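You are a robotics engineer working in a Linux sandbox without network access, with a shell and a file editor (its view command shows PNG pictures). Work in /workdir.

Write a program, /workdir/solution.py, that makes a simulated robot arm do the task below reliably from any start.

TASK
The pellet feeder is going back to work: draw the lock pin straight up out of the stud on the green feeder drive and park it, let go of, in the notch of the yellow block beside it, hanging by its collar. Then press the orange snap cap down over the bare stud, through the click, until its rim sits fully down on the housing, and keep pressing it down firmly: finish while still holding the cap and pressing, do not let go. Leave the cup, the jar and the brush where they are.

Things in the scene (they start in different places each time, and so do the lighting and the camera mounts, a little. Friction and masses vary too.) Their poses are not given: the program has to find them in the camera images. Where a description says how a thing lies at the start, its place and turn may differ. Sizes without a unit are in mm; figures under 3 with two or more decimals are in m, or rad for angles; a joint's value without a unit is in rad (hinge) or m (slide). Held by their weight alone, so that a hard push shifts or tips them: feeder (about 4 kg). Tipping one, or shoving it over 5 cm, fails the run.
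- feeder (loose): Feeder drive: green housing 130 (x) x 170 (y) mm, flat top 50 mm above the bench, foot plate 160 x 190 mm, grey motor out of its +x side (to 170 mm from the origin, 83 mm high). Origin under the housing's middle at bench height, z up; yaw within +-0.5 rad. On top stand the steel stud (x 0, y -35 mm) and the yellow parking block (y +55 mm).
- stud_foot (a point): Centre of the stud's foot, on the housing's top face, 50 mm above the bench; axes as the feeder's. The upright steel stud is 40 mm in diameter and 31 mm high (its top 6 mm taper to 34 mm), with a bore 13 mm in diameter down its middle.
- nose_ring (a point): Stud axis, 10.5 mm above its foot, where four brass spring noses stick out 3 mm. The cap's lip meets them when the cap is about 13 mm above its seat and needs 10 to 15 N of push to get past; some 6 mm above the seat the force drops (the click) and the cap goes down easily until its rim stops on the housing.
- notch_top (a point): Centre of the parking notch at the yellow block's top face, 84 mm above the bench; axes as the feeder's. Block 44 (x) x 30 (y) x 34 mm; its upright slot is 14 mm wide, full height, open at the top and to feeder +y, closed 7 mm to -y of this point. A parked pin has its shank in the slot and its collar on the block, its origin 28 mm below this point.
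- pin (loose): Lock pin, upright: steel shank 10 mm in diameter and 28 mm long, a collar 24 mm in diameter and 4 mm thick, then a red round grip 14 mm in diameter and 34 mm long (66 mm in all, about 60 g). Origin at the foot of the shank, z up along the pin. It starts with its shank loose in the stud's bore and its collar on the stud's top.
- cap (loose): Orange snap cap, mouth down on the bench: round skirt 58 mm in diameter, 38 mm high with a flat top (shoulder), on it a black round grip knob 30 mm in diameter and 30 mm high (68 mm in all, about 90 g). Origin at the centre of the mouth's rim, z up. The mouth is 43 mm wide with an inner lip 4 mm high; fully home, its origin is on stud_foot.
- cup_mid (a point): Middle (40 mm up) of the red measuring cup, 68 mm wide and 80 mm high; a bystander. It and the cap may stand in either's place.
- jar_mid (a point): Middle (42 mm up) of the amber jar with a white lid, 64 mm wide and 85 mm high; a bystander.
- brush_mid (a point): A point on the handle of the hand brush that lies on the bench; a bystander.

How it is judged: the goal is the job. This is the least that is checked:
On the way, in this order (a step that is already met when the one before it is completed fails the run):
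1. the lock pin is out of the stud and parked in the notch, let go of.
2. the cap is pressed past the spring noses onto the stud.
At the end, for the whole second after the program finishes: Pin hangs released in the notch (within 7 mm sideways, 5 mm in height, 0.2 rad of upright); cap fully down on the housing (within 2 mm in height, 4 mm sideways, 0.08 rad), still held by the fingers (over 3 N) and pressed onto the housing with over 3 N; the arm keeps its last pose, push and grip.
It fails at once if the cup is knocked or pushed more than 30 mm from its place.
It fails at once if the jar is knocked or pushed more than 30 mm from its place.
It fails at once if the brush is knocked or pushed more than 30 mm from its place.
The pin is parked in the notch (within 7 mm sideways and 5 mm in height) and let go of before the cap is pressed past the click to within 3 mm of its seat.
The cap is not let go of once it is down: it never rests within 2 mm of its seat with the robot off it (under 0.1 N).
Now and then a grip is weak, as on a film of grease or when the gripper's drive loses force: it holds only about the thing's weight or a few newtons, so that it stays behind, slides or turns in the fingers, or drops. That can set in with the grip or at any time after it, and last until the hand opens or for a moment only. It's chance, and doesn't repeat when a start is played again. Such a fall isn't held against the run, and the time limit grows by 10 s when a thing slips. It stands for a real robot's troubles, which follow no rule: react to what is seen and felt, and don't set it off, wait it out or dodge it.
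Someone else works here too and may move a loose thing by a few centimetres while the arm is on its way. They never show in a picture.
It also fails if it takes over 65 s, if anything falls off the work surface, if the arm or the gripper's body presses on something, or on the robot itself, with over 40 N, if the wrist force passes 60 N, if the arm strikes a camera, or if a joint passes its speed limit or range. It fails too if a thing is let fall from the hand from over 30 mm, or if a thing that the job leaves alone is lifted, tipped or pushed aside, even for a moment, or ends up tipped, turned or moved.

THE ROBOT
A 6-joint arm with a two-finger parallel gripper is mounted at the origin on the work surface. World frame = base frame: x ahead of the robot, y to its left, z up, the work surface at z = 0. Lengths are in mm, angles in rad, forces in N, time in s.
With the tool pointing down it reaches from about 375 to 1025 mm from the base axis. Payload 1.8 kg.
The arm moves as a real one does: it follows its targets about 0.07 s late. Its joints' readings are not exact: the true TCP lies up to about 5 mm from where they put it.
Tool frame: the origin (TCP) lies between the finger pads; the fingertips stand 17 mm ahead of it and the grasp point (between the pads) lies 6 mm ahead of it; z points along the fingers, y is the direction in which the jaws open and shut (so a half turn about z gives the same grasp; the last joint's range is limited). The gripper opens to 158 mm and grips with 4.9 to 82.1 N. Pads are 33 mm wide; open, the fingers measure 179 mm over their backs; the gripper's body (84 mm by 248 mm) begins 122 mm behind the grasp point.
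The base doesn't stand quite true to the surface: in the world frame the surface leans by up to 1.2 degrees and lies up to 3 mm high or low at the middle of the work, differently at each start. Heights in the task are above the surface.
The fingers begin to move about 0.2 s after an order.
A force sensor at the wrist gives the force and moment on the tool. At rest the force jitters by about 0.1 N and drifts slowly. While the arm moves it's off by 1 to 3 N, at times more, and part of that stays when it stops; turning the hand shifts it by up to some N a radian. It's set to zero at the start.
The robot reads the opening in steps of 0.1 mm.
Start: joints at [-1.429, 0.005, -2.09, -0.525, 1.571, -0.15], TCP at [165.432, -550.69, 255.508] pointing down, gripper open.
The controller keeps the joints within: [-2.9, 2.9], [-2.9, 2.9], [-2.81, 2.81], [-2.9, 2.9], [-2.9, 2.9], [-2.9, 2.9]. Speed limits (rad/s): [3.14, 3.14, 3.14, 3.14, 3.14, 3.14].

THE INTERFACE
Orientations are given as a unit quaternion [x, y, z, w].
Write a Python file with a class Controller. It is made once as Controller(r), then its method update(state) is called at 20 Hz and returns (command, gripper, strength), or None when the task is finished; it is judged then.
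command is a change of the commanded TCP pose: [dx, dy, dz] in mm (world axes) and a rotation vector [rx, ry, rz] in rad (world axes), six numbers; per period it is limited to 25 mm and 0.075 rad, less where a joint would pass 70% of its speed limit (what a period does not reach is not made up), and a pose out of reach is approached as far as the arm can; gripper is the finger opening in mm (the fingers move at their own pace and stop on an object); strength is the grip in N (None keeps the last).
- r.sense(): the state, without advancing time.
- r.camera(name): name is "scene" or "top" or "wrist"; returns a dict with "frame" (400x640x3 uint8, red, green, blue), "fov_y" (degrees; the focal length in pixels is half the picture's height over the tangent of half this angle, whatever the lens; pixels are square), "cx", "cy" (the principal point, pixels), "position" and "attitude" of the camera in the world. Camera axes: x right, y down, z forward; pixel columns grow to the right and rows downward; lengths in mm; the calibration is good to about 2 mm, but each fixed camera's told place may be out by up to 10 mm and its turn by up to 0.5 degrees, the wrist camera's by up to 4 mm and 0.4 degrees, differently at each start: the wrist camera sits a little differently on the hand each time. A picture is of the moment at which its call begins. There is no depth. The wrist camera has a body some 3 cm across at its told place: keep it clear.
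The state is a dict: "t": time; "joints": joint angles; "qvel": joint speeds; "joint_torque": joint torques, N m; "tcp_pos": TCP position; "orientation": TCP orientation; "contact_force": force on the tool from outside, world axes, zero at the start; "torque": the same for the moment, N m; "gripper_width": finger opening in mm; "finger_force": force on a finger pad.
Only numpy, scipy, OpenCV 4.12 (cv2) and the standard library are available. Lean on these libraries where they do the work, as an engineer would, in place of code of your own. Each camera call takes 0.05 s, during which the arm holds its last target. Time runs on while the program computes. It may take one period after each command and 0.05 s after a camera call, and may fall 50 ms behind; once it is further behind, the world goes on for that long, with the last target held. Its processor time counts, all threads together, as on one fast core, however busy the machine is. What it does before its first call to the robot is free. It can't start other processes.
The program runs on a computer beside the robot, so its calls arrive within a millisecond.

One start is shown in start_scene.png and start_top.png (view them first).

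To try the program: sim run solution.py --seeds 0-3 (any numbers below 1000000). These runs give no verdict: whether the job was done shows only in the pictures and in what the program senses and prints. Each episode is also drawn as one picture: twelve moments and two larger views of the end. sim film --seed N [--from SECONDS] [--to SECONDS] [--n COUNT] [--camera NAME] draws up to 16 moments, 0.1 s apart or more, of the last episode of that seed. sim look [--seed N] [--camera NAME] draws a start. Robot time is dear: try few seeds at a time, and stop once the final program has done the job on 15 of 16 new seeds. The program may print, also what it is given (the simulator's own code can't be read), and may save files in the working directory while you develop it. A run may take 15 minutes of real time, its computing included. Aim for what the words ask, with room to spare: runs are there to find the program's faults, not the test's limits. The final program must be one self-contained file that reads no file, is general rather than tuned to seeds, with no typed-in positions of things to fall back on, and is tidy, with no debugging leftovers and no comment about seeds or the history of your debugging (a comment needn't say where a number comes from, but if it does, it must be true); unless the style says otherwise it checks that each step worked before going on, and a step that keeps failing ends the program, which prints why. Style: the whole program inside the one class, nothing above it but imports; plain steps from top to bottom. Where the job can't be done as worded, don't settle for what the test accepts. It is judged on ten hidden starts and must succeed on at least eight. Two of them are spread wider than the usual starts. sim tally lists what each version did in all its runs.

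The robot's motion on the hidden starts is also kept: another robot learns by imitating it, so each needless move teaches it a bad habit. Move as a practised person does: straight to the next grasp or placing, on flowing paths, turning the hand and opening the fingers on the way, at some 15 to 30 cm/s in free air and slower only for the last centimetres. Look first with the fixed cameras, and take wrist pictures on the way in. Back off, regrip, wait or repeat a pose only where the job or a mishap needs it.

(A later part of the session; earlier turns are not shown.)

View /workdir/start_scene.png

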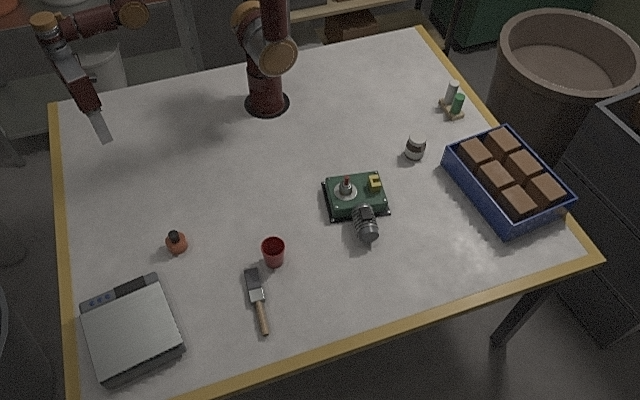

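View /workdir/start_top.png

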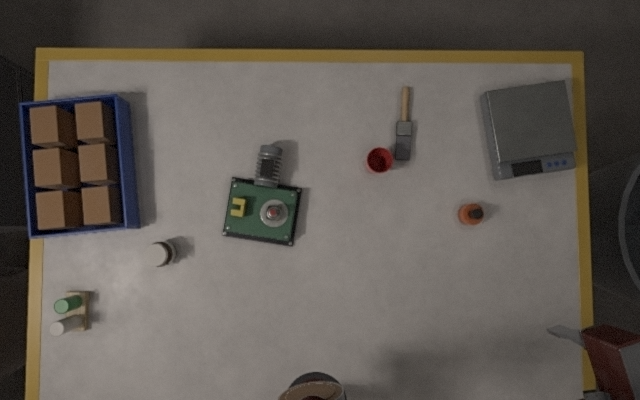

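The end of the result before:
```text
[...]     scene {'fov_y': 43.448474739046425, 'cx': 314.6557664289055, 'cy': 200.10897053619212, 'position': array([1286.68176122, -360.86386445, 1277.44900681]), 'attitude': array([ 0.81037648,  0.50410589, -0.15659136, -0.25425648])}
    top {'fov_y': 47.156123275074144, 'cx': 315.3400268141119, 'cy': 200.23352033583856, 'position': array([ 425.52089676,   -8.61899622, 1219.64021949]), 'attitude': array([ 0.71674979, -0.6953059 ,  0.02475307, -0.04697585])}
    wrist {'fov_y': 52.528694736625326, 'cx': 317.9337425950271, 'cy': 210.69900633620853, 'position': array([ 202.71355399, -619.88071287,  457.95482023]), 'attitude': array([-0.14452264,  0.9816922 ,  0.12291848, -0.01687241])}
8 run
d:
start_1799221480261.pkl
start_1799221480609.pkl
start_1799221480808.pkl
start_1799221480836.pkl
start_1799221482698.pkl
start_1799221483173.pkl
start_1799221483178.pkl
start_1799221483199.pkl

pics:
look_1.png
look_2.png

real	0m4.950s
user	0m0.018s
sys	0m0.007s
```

```bash
cd /workdir; cat > v.py <<'E'
import pickle,glob,cv2,numpy as np
from scipy.spatial.transform import Rotation as R
D=[pickle.load(open(f,'rb')) for f in sorted(glob.glob('d/start_*.pkl'))]
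for n in('top','scene'):
    ims=[d[n]['frame'][...,::-1] for d in D]
    cv2.imwrite(f'pics/{n}_all.png',np.vstack([np.hstack(ims[i:i+2]) for i in range(0,8,2)]))
for d in D:
    T=R.from_quat(d['st']['orientation']); w=d['wrist']
    print(T.inv().apply(w['position']-d['st']['tcp_pos']),(T.inv()*R.from_quat(w['attitude'])).as_matrix().round(3).tolist())
print(T.as_matrix())
E
python3 v.py
```

View /workdir/pics/top_all.png

View /workdir/pics/scene_all.png

```text
[  80.23263116  -15.20319041 -210.35510443] [[0.0, -0.973, -0.231], [1.0, 0.0, 0.0], [-0.0, -0.231, 0.973]]
[  80.23471859  -15.16606348 -210.33867205] [[0.0, -0.973, -0.231], [1.0, 0.0, 0.0], [-0.0, -0.231, 0.973]]
[  80.24056092  -15.15831872 -210.36280825] [[0.0, -0.973, -0.231], [1.0, 0.0, 0.0], [-0.0, -0.231, 0.973]]
[  80.33205193  -15.15442712 -210.7100529 ] [[0.0, -0.973, -0.23], [1.0, -0.0, 0.0], [-0.0, -0.23, 0.973]]
[  80.02446206  -15.16653758 -209.27019875] [[0.0, -0.972, -0.233], [1.0, 0.0, -0.0], [0.0, -0.233, 0.972]]
[  80.33317595  -15.17506087 -210.71307258] [[0.0, -0.973, -0.23], [1.0, 0.0, 0.0], [-0.0, -0.23, 0.973]]
[  80.34000993  -15.08751323 -210.65153436] [[-0.0, -0.973, -0.23], [1.0, -0.0, 0.0], [-0.0, -0.23, 0.973]]
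[  80.23463405  -15.15960604 -210.34026352] [[0.0, -0.973, -0.231], [1.0, -0.0, 0.0], [-0.0, -0.231, 0.973]]
[[ 0.28786031 -0.95767024 -0.00203843]
 [-0.95754371 -0.28785586  0.01578139]
 [-0.01570014 -0.00259095 -0.99987339]]
```

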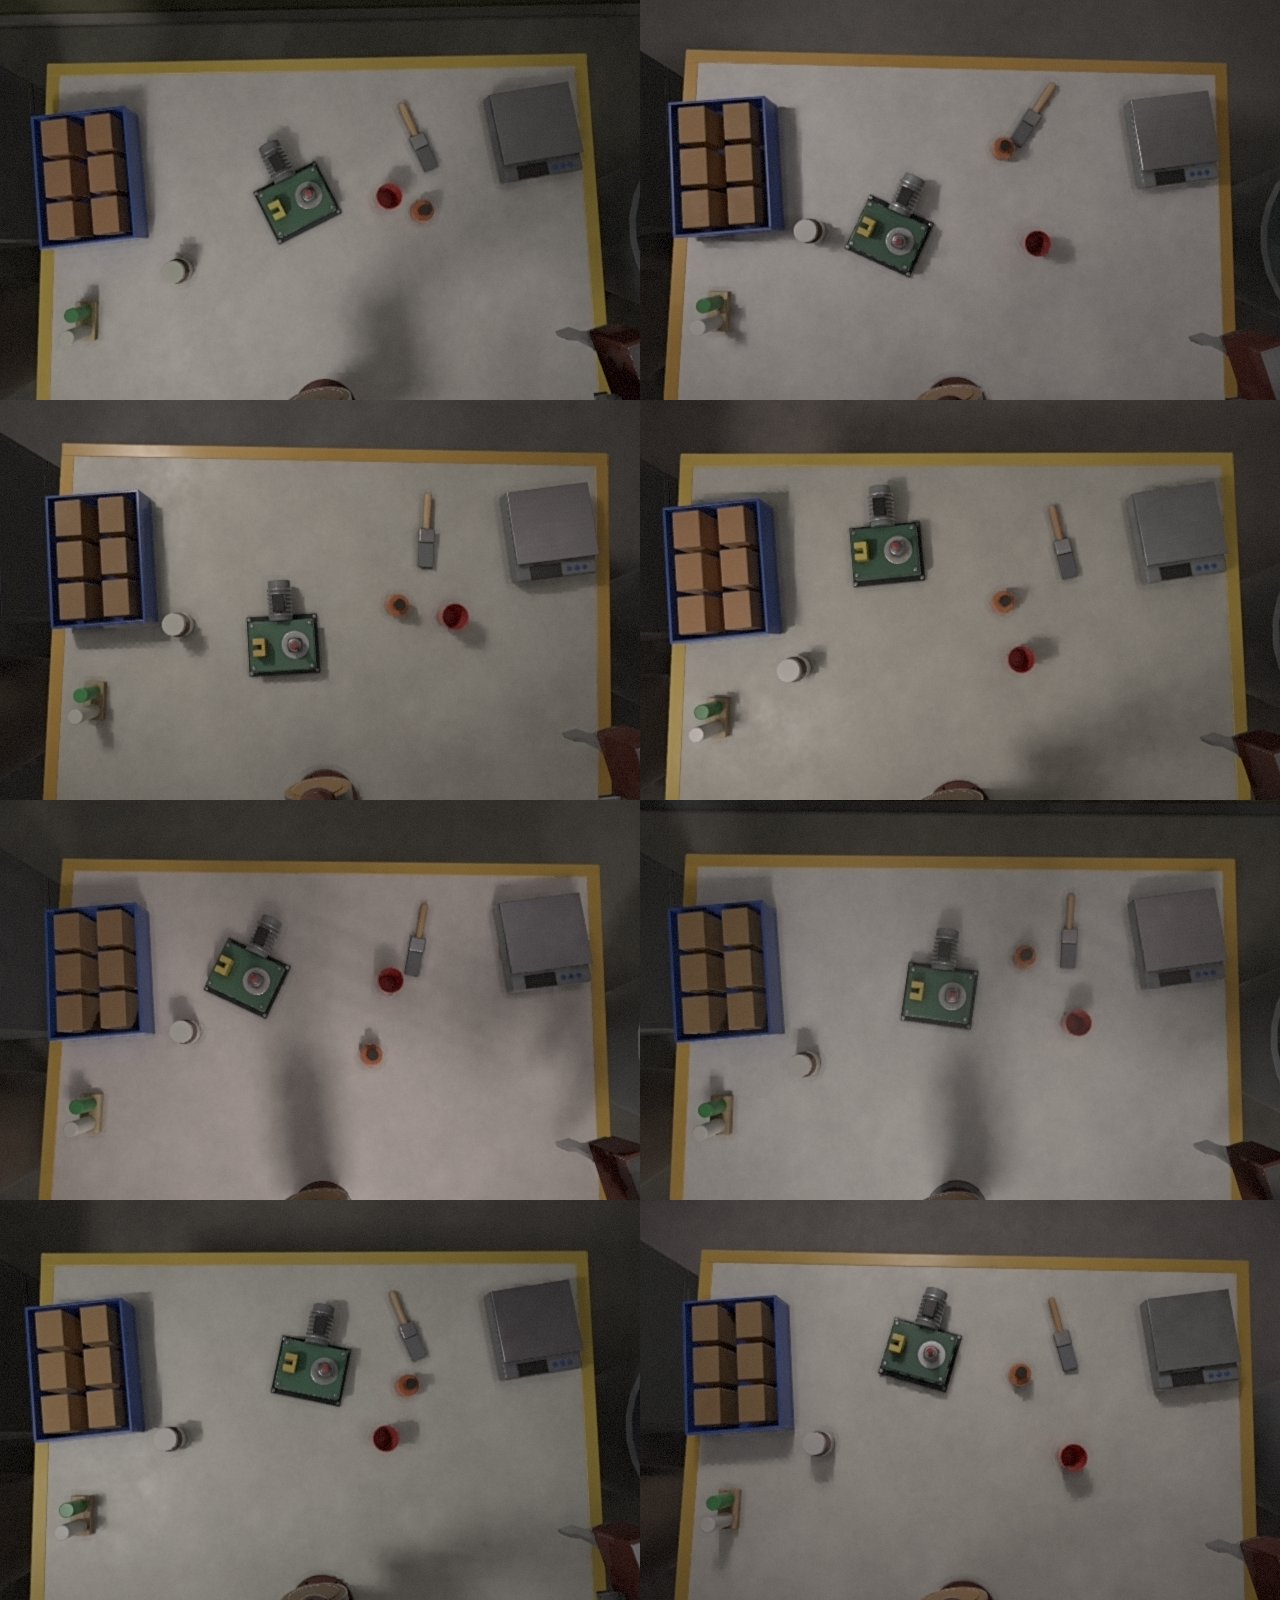

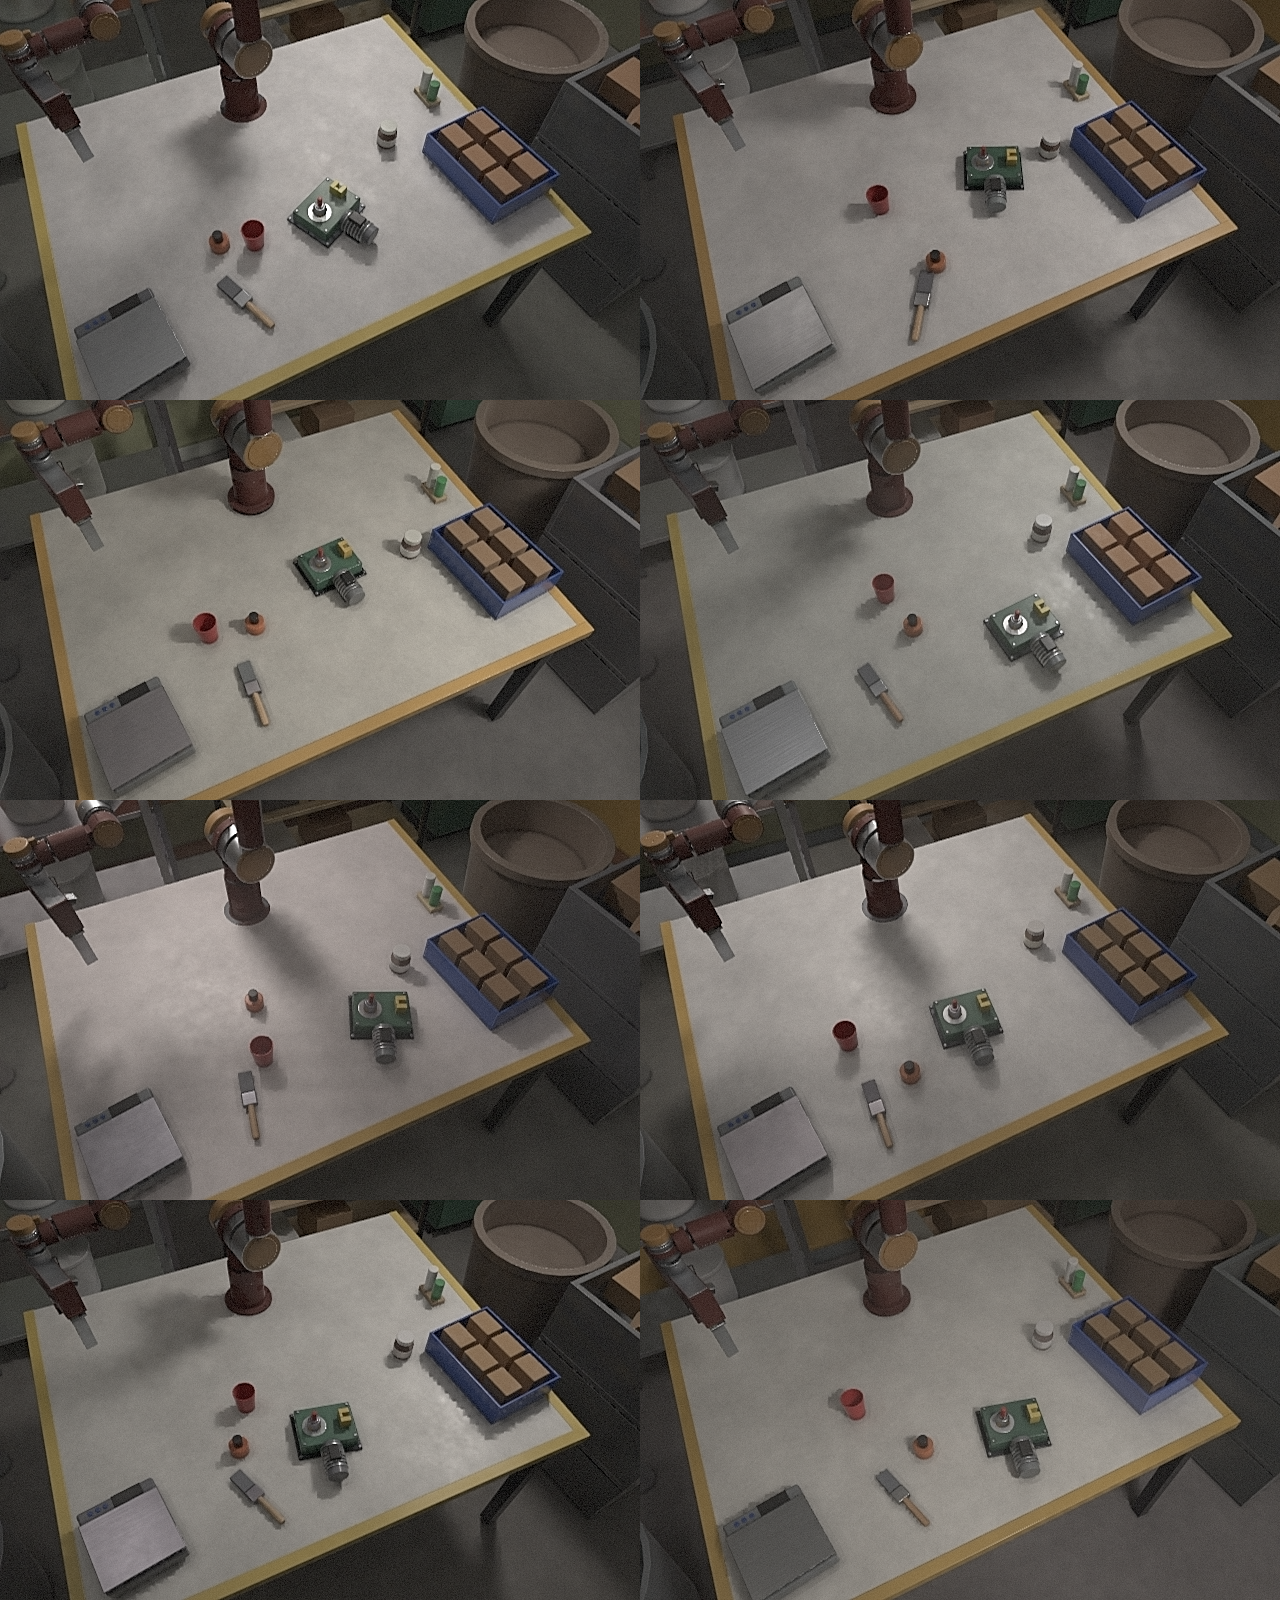

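```bash
cd /workdir; cat > v.py <<'E'
import pickle,glob,cv2,numpy as np
D=[pickle.load(open(f,'rb')) for f in sorted(glob.glob('d/start_*.pkl'))]
caps=[(422,210),(363,148),(397,205),(363,201),(371,254),(383,155),(408,184),(380,174)]
fe=[(297,200),(252,235),(283,245),(247,150),(250,178),(300,192),(312,170),(282,153)]
rows=[]
for d,c,f in zip(D,caps,fe):
    im=d['top']['frame']; h=cv2.cvtColor(cv2.GaussianBlur(im,(3,3),0),cv2.COLOR_RGB2HSV)
    print('cap',h[c[1],c[0]-8],h[c[1]+8,c[0]],'green',h[f[1]+18,f[0]-5],'box',h[165,60],h[165,105],'bench',h[320,300])
    a=cv2.resize(im[c[1]-50:c[1]+50,c[0]-50:c[0]+50],None,fx=4,fy=4,interpolation=cv2.INTER_CUBIC)
    b=cv2.resize(im[f[1]-50:f[1]+50,f[0]-50:f[0]+50],None,fx=4,fy=4,interpolation=cv2.INTER_CUBIC)
    rows.append(np.hstack([a,b]))
cv2.imwrite('pics/z.png',np.vstack([np.hstack(rows[i:i+2]) for i in range(0,8,2)])[...,::-1])
E
python3 v.py
```

View /workdir/pics/z.png

```text
cap [  9 144 113] [  9 146 101] green [66 63 81] box [ 14 121 110] [ 14 119 114] bench [ 16  19 148]
cap [ 10 142 115] [ 10 137 110] green [68 57 67] box [ 14 108 120] [ 14 112 118] bench [ 12  19 131]
cap [ 10 148 122] [ 10 137 110] green [67 57 80] box [ 14  98 114] [ 14 104 115] bench [ 18  28 118]
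cap [ 10 149 123] [ 10 142 122] green [67 60 76] box [ 13 112 123] [ 13 102 128] bench [ 19  27 130]
cap [  9 141 132] [  9 131 128] green [67 63 73] box [ 14 116  90] [ 15 115  95] bench [11 32 88]
cap [  9 104  93] [ 10 125 102] green [66 50 77] box [ 16 116  92] [ 15 114  96] bench [ 15  21 122]
cap [  9 158 108] [  9 151 103] green [71 71 79] box [ 16 112 121] [ 16 112 121] bench [ 21  20 130]
cap [ 10 147 113] [ 10 145  79] green [70 52 73] box [ 15 112  93] [ 15 112  96] bench [ 15  21 119]
```

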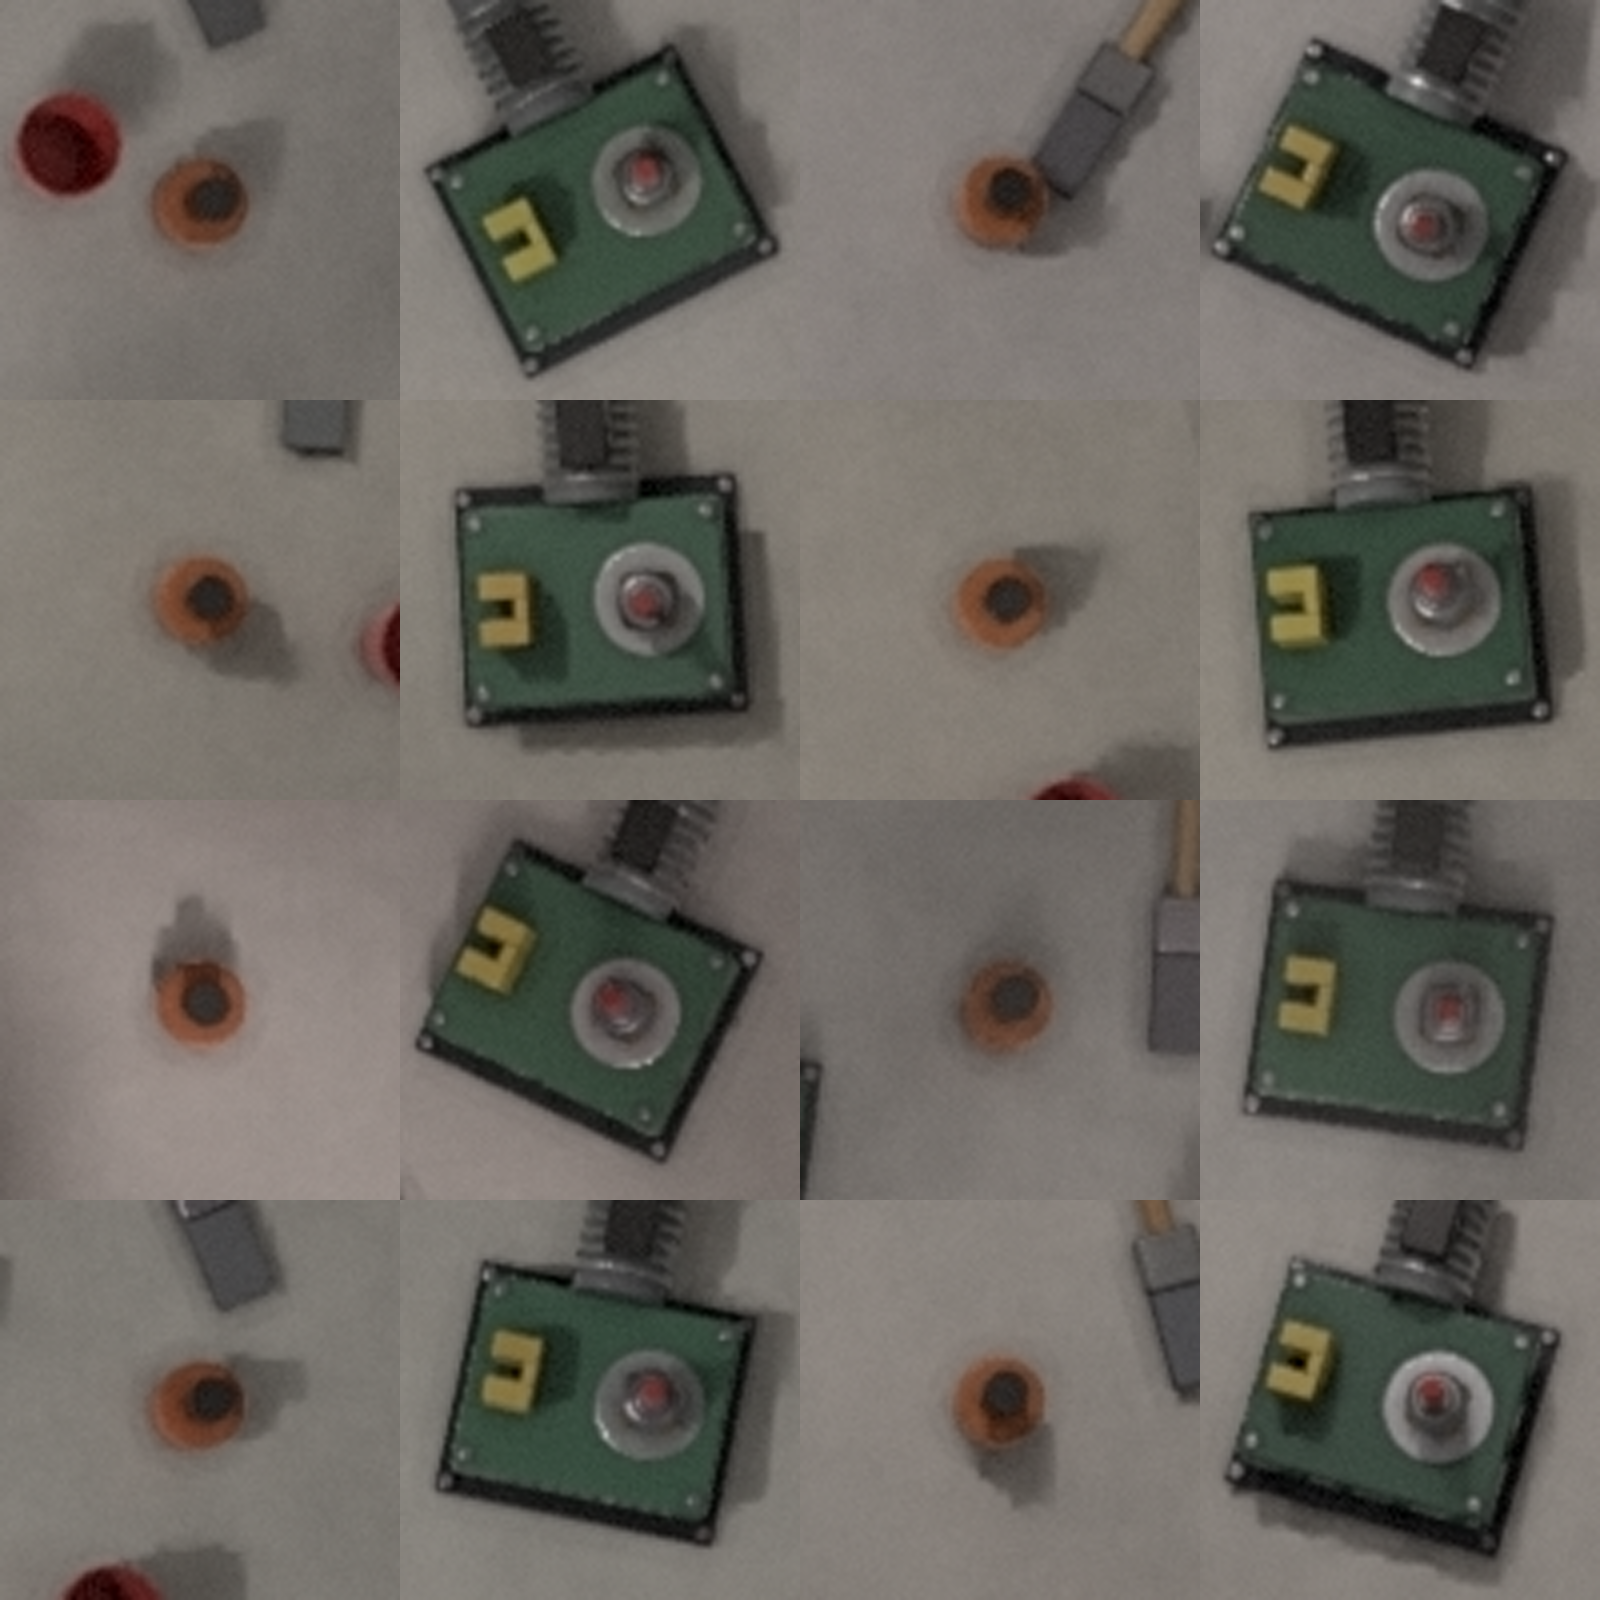

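```bash
cd /workdir; cat > probe2.py <<'E'
import pickle, time, numpy as np, cv2
from scipy.spatial.transform import Rotation as R
class Controller:
    def __init__(s, r):
        s.r=r; s.st=r.sense(); s.p=s.st['tcp_pos'].copy(); s.R=R.from_quat(s.st['orientation']); s.g=158; s.log=[]; s.pics=[]
        s.gen=s.job()
    def update(s, st):
        s.st=st; s.log.append((st,s.p.copy(),s.g))
        c=next(s.gen,None)
        if c is None: pickle.dump((s.log,s.pics),open('d/p2_%d.pkl'%(time.time()*1000),'wb'))
        return c
    def pic(s,n='wrist'):
        st=s.r.sense(); c=s.r.camera(n); c['st']=st; c['name']=n; s.pics.append(c); return c
    def ray(s,c,uv,z):
        f=200/np.tan(np.radians(c['fov_y'])/2); d=R.from_quat(c['attitude']).apply([(uv[0]-c['cx'])/f,(uv[1]-c['cy'])/f,1])
        return c['position']+d*(z-c['position'][2])/d[2]
    def move(s,p,yaw,T,every=0):
        p0=s.p.copy(); R0=s.R; R1=R.from_euler('z',yaw)*R.from_euler('x',np.pi); rv=(R1*R0.inv()).as_rotvec(); n=int(T*20)
        for i in range(1,n+1):
            u=i/n; u=u*u*(3-2*u); q=p0+(np.array(p)-p0)*u; Q=R.from_rotvec(rv*u)*R0
            c=np.r_[q-s.p,(Q*s.R.inv()).as_rotvec()]; s.p=q; s.R=Q
            yield c,s.g,30
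            if every and i%every==0: s.pic()
    def wait(s,n):
        for i in range(n): yield np.zeros(6),s.g,30
    def job(s):
        c=s.pic('top'); s.pic('scene'); s.pic()
        h=cv2.cvtColor(cv2.GaussianBlur(c['frame'],(3,3),0),cv2.COLOR_RGB2HSV)
        def big(m):
            n,l,a,ce=cv2.connectedComponentsWithStats(m); i=1+a[1:,4].argmax(); return ce[i],a[i]
        g,a=big(cv2.inRange(h,(50,35,30),(90,255,255)))
        m=cv2.inRange(h,(20,90,60),(35,255,255)); k=np.zeros_like(m); k[a[1]:a[1]+a[3],a[0]:a[0]+a[2]]=255
        y,_=big(m&k); G=s.ray(c,g,50); Y=s.ray(c,y,80); d=(Y-G)[:2]; d/=np.linalg.norm(d); yaw=np.arctan2(d[1],d[0])-np.pi/2
        S=Y[:2]-88*d
        m=cv2.inRange(h,(6,120,50),(11,255,255)); m[:,:200]=0; m[300:]=0; m[:80]=0; m[:,560:]=0
        C=s.ray(c,big(m)[0],35); print(S,yaw,C)
        s.g=60
        yield from s.move([*S,230],yaw,3,12); yield from s.wait(6); s.pic()
        yield from s.move([*S,150],yaw,1,7); yield from s.wait(6); s.pic()
        yield from s.move([*S,112],yaw,.8); yield from s.wait(6); s.pic(); s.pic('top'); s.pic('scene')
        yield from s.move([*S,160],yaw,.8)
        s.g=14
        yield from s.move([*Y[:2],150],yaw,1); yield from s.wait(6); s.pic()
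        s.g=70
        yield from s.move([*C[:2],180],0,2,10); yield from s.wait(6); s.pic()
        yield from s.move([*C[:2],105],0,1); yield from s.wait(6); s.pic()
E
sim run probe2.py --seeds 1-2; cat > v.py <<'E'
import pickle,glob,cv2,numpy as np
np.set_printoptions(precision=2,suppress=True,linewidth=200)
for j,f in enumerate(sorted(glob.glob('d/p2_*.pkl'))):
    log,pics=pickle.load(open(f,'rb'))
    ims=[p['frame'] for p in pics if p['name']=='wrist'][3:]
    while len(ims)%3: ims.append(ims[0]*0)
    cv2.imwrite(f'pics/w{j}.png',np.vstack([np.hstack(ims[i:i+3]) for i in range(0,len(ims),3)])[...,::-1])
for st,p,g in log[::2]: print('%.2f'%st['t'],p,st['tcp_pos']-p,st['contact_force'],g,st['gripper_width'],st['finger_force'])
E
python3 v.py
```

View /workdir/pics/w0.png

```text
seed 1: ran (13.8 s)
  peaks (forces smoothed over 0.04 s; joint_speed as a share of its limit): {'wrist_N': 11.81, 'joint_speed': 0.28}
  printed:
    [556.92864819  43.59330821] 0.4159987287280711 [ 511.20680321 -246.11427541   35.        ]
seed 2: ran (13.8 s)
  peaks (forces smoothed over 0.04 s; joint_speed as a share of its limit): {'wrist_N': 14.13, 'joint_speed': 0.37}; upsets: ['cap was moved 19 mm at 10.0 s']
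  printed:
    [447.96102324 150.68058846] -0.3974590788235035 [ 695.47581691 -115.06783892   35.        ]
seed 1 drawn, picture: /workdir/pics/film_10_1.png
seed 2 drawn, picture: /workdir/pics/film_10_2.png
2 run
0.00 [ 164.62 -544.11  248.87] [0. 0. 0.] [0. 0. 0.] 158 157.895 0.0
0.25 [ 165.54 -541.85  248.81] [-1.05 -1.86 -0.13] [ 0.   -0.16 -1.02] 60 157.895 0.0
0.35 [ 168.23 -535.26  248.63] [-3.52 -7.99  3.3 ] [-1.86 -1.55  0.03] 60 157.895 0.0
0.45 [ 172.55 -524.66  248.34] [ -3.91 -11.77   5.13] [ 0.2  -1.29 -0.94] 60 139.38 0.0
0.55 [ 178.39 -510.35  247.95] [ -4.37 -14.15   5.66] [0.12 0.05 0.33] 60 110.745 0.0
0.65 [ 185.61 -492.65  247.47] [ -4.55 -16.39   6.39] [-1.34  0.67  0.04] 60 80.845 0.0
0.75 [ 194.09 -471.86  246.91] [ -4.96 -18.53   6.91] [-0.02 -0.98 -0.74] 60 62.79 0.0
0.90 [ 203.7  -448.28  246.27] [ -7.65 -23.75   8.52] [-5.25 -8.95  0.7 ] 60 60.145 0.0
1.00 [ 214.32 -422.24  245.56] [ -4.25 -24.01   8.91] [3.31 1.36 1.32] 60 60.03 0.0
1.10 [ 225.82 -394.04  244.79] [ -5.58 -25.2    8.78] [ 1.98 -0.05  0.4 ] 60 60.03 0.0
1.20 [ 238.08 -363.98  243.98] [ -6.61 -26.61   9.13] [-1.84 -1.3  -0.42] 60 60.03 0.0
1.30 [ 250.96 -332.38  243.12] [ -6.78 -27.35   9.31] [ 0.14 -2.48 -0.9 ] 60 60.03 0.0
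1.40 [ 264.35 -299.55  242.23] [ -6.87 -27.98   9.47] [ 1.31 -1.9  -2.42] 60 60.03 0.0
1.55 [ 278.12 -265.78  241.31] [-10.41 -32.36   9.76] [ -7.62 -12.23  -1.53] 60 60.03 0.0
1.65 [ 292.14 -231.41  240.38] [ -7.07 -29.38   9.71] [-1.17 -0.34 -0.5 ] 60 60.03 0.0
1.75 [ 306.29 -196.72  239.43] [ -6.45 -28.37   9.58] [ 1.    1.11 -0.6 ] 60 60.03 0.0
1.85 [ 320.44 -162.03  238.49] [ -6.33 -28.68   9.94] [ 0.93  1.1  -1.08] 60 60.03 0.0
1.95 [ 334.46 -127.65  237.56] [ -6.11 -28.33  10.01] [-2.47  0.24 -0.2 ] 60 60.03 0.0
2.05 [348.22 -93.89 236.64] [ -6.53 -27.14   9.79] [ 1.   -0.79 -0.36] 60 60.03 0.0
2.20 [361.61 -61.05 235.75] [-10.17 -30.72   9.04] [ -4.06 -12.17  -1.09] 60 60.03 0.0
2.30 [374.5  -29.45 234.89] [-10.46 -25.4    6.45] [ 0.03 -2.82 -1.27] 60 60.03 0.0
2.40 [386.76   0.6  234.08] [ -9.86 -22.88   6.33] [-2.19  2.4   0.17] 60 60.03 0.0
2.50 [398.26  28.81 233.31] [ -9.24 -22.03   6.59] [-0.06  0.96 -0.22] 60 60.03 0.0
2.60 [408.88  54.85 232.6 ] [ -8.94 -21.15   6.43] [ 0.33  0.74 -0.02] 60 60.03 0.0
2.70 [418.49  78.42 231.96] [ -8.36 -19.75   6.45] [-0.67  0.3  -0.79] 60 60.03 0.0
2.85 [426.97  99.21 231.4 ] [ -7.87 -21.26   6.18] [-2.19 -5.5  -0.48] 60 60.03 0.0
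2.95 [434.19 116.92 230.92] [ -6.62 -18.38   6.65] [-0.16 -2.27  0.38] 60 60.03 0.0
3.05 [440.03 131.23 230.53] [ -5.82 -15.34   6.43] [-0.11 -0.42 -0.  ] 60 60.03 0.0
3.15 [444.35 141.83 230.24] [ -4.71 -12.88   6.25] [0.15 0.61 0.22] 60 60.03 0.0
3.25 [447.04 148.42 230.06] [ -2.34 -10.25   6.64] [-0.24  0.66 -0.11] 60 60.03 0.0
3.35 [447.96 150.68 230.  ] [-0.56 -7.36  6.53] [0.68 0.56 0.15] 60 60.03 0.0
3.50 [447.96 150.68 230.  ] [ 0.15 -6.76  6.35] [-0.08  0.24 -0.21] 60 60.03 0.0
3.60 [447.96 150.68 230.  ] [ 0.39 -6.7   6.55] [-0.15  0.29 -0.05] 60 60.03 0.0
3.70 [447.96 150.68 230.  ] [ 0.58 -6.64  6.63] [-0.11  0.31 -0.12] 60 60.03 0.0
3.85 [447.96 150.68 227.76] [ 1.09 -6.55  8.85] [-0.79  0.4   0.34] 60 60.03 0.0
3.95 [447.96 150.68 221.68] [ 4.27 -6.15 14.53] [0.9  0.8  1.43] 60 60.03 0.0
4.05 [447.96 150.68 212.72] [ 4.23 -6.09 15.9 ] [ 1.74 -0.03 -0.25] 60 60.03 0.0
4.20 [447.96 150.68 201.84] [-0.1  -7.11  9.89] [-1.68 -0.5  -3.14] 60 60.03 0.0
4.30 [447.96 150.68 190.  ] [ 4.21 -6.19 17.09] [2.03 1.09 2.24] 60 60.03 0.0
4.40 [447.96 150.68 178.16] [ 1.85 -6.   14.58] [-2.02  1.64 -1.38] 60 60.03 0.0
4.50 [447.96 150.68 167.28] [ 2.07 -6.41 13.77] [-1.1   1.76  0.99] 60 60.03 0.0
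4.65 [447.96 150.68 158.32] [ 1.83 -5.73 12.75] [-0.94  1.74  2.3 ] 60 60.03 0.0
4.75 [447.96 150.68 152.24] [ 2.62 -6.9  11.15] [ 1.11 -0.84 -0.25] 60 60.03 0.0
4.85 [447.96 150.68 150.  ] [ 0.22 -7.36  6.44] [ 0.03 -0.74 -1.78] 60 60.03 0.0
4.95 [447.96 150.68 150.  ] [ 0.89 -6.59  6.35] [-0.48  0.54 -0.42] 60 60.03 0.0
5.05 [447.96 150.68 150.  ] [ 0.94 -6.53  6.36] [-0.76  0.81 -0.55] 60 60.03 0.0
5.15 [447.96 150.68 150.  ] [ 1.26 -6.71  6.57] [-0.02 -0.03 -0.1 ] 60 60.03 0.0
5.30 [447.96 150.68 148.37] [ 1.01 -6.66  7.99] [-0.36  0.51 -0.99] 60 60.03 0.0
5.40 [447.96 150.68 144.06] [ 2.37 -6.43 11.43] [-0.06  1.24  0.81] 60 60.03 0.0
5.50 [447.96 150.68 137.98] [ 1.45 -6.48 11.43] [-1.37  0.62 -0.2 ] 60 60.03 0.0
5.60 [447.96 150.68 131.  ] [ 0.95 -6.62 11.03] [-0.44  1.46  0.28] 60 60.03 0.0
5.70 [447.96 150.68 124.02] [ 0.84 -6.7  10.52] [ 0.36  0.42 -0.27] 60 60.03 0.0
5.80 [447.96 150.68 117.94] [ 0.67 -6.71  9.58] [ 0.25  0.47 -0.58] 60 60.03 0.0
5.90 [447.96 150.68 113.63] [ 0.57 -6.71  8.28] [ 0.22 -0.22 -0.37] 60 60.03 0.0
6.00 [447.96 150.68 112.  ] [ 0.49 -6.74  6.55] [-0.18  0.28 -0.75] 60 60.03 0.0
6.10 [447.96 150.68 112.  ] [ 0.68 -6.69  6.18] [-0.39  0.52 -0.43] 60 60.03 0.0
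6.20 [447.96 150.68 112.  ] [ 0.88 -6.74  6.31] [ 0.21  0.45 -0.41] 60 60.03 0.0
6.30 [447.96 150.68 112.  ] [ 0.92 -6.65  6.37] [ 0.38  0.38 -0.23] 60 60.03 0.0
6.55 [447.96 150.68 114.06] [ 0.84 -6.64  4.27] [ 0.31  0.53 -0.51] 60 60.03 0.0
6.65 [447.96 150.68 119.5 ] [-0.32 -6.88  0.87] [ 0.1   0.02 -1.19] 60 60.03 0.0
6.75 [447.96 150.68 127.19] [-2.56 -7.2  -1.6 ] [ 0.31  0.61 -1.67] 60 60.03 0.0
6.85 [447.96 150.68 136.  ] [-0.6  -6.85 -0.05] [0.86 0.52 0.58] 60 60.03 0.0
6.95 [447.96 150.68 144.81] [-0.34 -6.77  0.5 ] [ 0.08  0.6  -0.09] 60 60.03 0.0
7.05 [447.96 150.68 152.5 ] [-0.33 -6.81  1.43] [-0.07  1.12 -0.13] 60 60.03 0.0
7.15 [447.96 150.68 157.94] [-0.01 -6.77  3.28] [0.79 0.39 0.52] 60 60.03 0.0
7.25 [447.96 150.68 160.  ] [ 0.66 -6.65  6.04] [-0.34  0.25  0.57] 60 60.03 0.0
7.35 [448.91 152.95 159.72] [-0.07 -8.7   7.14] [-0.3   0.02 -0.7 ] 14 60.03 0.0
7.45 [451.5  159.12 158.96] [ -1.21 -10.64   8.75] [-0.14  0.05  0.76] 14 60.03 0.0
7.55 [455.32 168.21 157.84] [ -2.8  -12.49   7.93] [ 0.45 -0.12  0.16] 14 41.4 0.0
7.65 [459.95 179.24 156.48] [ -3.53 -13.41   7.03] [-0.39 -0.62 -0.13] 14 18.745 0.0
7.75 [464.99 191.25 155.  ] [ -2.7  -13.37   7.37] [-0.03  0.17 -1.07] 14 14.605 0.0
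7.85 [470.03 203.26 153.52] [ -2.55 -13.     7.06] [-1.29 -0.95 -0.62] 14 14.030000000000001 0.0
7.95 [474.67 214.29 152.16] [ -2.18 -12.12   6.85] [-0.88  0.2  -0.48] 14 14.030000000000001 0.0
8.05 [478.48 223.38 151.04] [ -1.56 -10.74   6.72] [-0.06  1.15  0.32] 14 14.030000000000001 0.0
8.15 [481.07 229.55 150.28] [-0.78 -8.88  6.53] [0.26 0.23 0.11] 14 14.030000000000001 0.0
8.25 [482.02 231.82 150.  ] [ 0.27 -6.68  6.31] [ 0.2   1.22 -0.4 ] 14 14.030000000000001 0.0
8.35 [482.02 231.82 150.  ] [ 0.66 -6.18  6.31] [-0.22  0.46 -0.14] 14 14.030000000000001 0.0
8.45 [482.02 231.82 150.  ] [ 0.68 -6.25  6.27] [ 0.06  0.16 -0.39] 14 14.030000000000001 0.0
8.55 [482.02 231.82 150.  ] [ 0.72 -6.24  6.3 ] [ 0.11  0.51 -0.37] 14 14.030000000000001 0.0
8.70 [483.57 229.31 150.22] [-0.86 -3.76  6.07] [-0.07  0.2  -0.26] 70 14.030000000000001 0.0
8.80 [488.   222.11 150.84] [-4.06  1.11  5.56] [-1.15  1.56 -0.12] 70 14.030000000000001 0.0
8.90 [494.99 210.75 151.82] [-4.21  3.37  6.67] [-0.55  1.64  0.21] 70 32.544999999999995 0.0
9.00 [504.22 195.74 153.12] [-3.91  5.56  8.1 ] [-2.13  1.28  0.14] 70 60.26 0.0
9.10 [515.38 177.62 154.69] [-4.34  7.17  8.4 ] [-0.94  0.25 -0.14] 70 68.77 0.0
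9.25 [528.13 156.89 156.48] [-6.81 11.51  7.78] [-4.04  9.81 -0.57] 70 69.92 0.0
9.35 [542.16 134.08 158.45] [-6.46  8.35  7.2 ] [ 1.7  -1.32  0.76] 70 70.035 0.0
9.45 [557.16 109.72 160.56] [-6.69 10.18  7.68] [0.9  0.99 0.42] 70 70.035 0.0
9.55 [572.79  84.31 162.76] [-7.16 10.49  7.3 ] [ 1.09  0.97 -1.65] 70 70.035 0.0
9.65 [588.75  58.38 165.  ] [-7.16 10.21  7.19] [ 1.49 -1.51  0.24] 70 70.035 0.0
9.80 [604.71  32.45 167.24] [-8.32 14.54  6.7 ] [-4.24  8.88 -0.84] 70 70.035 0.0
9.90 [620.34   7.04 169.44] [-7.81  8.56  6.16] [-0.3  -5.32 -0.08] 70 70.035 0.0
10.00 [635.34 -17.33 171.55] [-6.38 10.75  6.98] [-1.46  2.68  1.94] 70 70.035 0.0
10.10 [649.37 -40.14 173.52] [-6.13  7.73  6.36] [ 0.64 -1.15 -0.65] 70 70.035 0.0
10.20 [662.12 -60.87 175.31] [-5.25  6.84  6.31] [-1.   -1.14 -0.21] 70 70.035 0.0
10.35 [673.28 -78.99 176.88] [-5.51  7.7   5.63] [-3.17  5.15 -0.88] 70 70.035 0.0
10.45 [682.51 -93.99 178.18] [-4.51  3.28  5.43] [-1.2  -2.65 -0.41] 70 70.035 0.0
10.55 [ 689.5  -105.35  179.16] [-1.93  2.19  6.24] [ 0.79  1.82 -0.48] 70 70.035 0.0
10.65 [ 693.93 -112.55  179.78] [-1.24 -1.94  5.75] [ 0.85 -0.4  -1.39] 70 70.035 0.0
10.75 [ 695.48 -115.07  180.  ] [ 0.39 -5.17  6.02] [ 0.62  0.46 -0.41] 70 70.035 0.0
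10.90 [ 695.48 -115.07  180.  ] [ 0.82 -5.88  6.19] [-0.26  0.71  0.23] 70 70.035 0.0
11.00 [ 695.48 -115.07  180.  ] [ 0.6  -6.02  6.  ] [-0.33  0.35 -0.39] 70 70.035 0.0
11.10 [ 695.48 -115.07  180.  ] [ 0.71 -5.77  6.1 ] [-0.51  0.81 -0.19] 70 70.035 0.0
11.25 [ 695.48 -115.07  177.9 ] [ 0.65 -6.18  8.2 ] [-0.42  0.66 -0.24] 70 70.035 0.0
11.35 [ 695.48 -115.07  172.2 ] [ 1.11 -6.56 12.23] [-0.98  0.41  0.17] 70 70.035 0.0
11.45 [ 695.48 -115.07  163.8 ] [ 2.76 -7.35 14.96] [0.28 0.52 1.51] 70 70.035 0.0
11.55 [ 695.48 -115.07  153.6 ] [ 2.02 -7.06 14.38] [0.14 0.44 0.57] 70 70.035 0.0
11.65 [ 695.48 -115.07  142.5 ] [ 0.83 -6.76 12.97] [-0.29  0.3  -0.84] 70 70.035 0.0
11.75 [ 695.48 -115.07  131.4 ] [ 0.8  -6.71 12.58] [0.3  1.14 0.22] 70 70.035 0.0
11.85 [ 695.48 -115.07  121.2 ] [ 0.68 -6.73 11.75] [ 0.3  -0.52  0.34] 70 70.035 0.0
11.95 [ 695.48 -115.07  112.8 ] [ 0.51 -6.64 10.38] [0.08 0.58 0.86] 70 70.035 0.0
12.05 [ 695.48 -115.07  107.1 ] [ 0.46 -6.67  8.68] [-0.11  0.46 -0.49] 70 70.035 0.0
12.15 [ 695.48 -115.07  105.  ] [ 0.41 -6.63  6.5 ] [ 0.07  0.95 -1.02] 70 70.035 0.0
12.25 [ 695.48 -115.07  105.  ] [ 0.63 -6.71  6.1 ] [ 0.    0.45 -0.62] 70 70.035 0.0
12.35 [ 695.48 -115.07  105.  ] [ 1.11 -6.8   6.6 ] [0.06 0.57 0.28] 70 70.035 0.0
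12.45 [ 695.48 -115.07  105.  ] [ 0.8  -6.74  6.21] [-0.18  0.54 -0.45] 70 70.035 0.0
```

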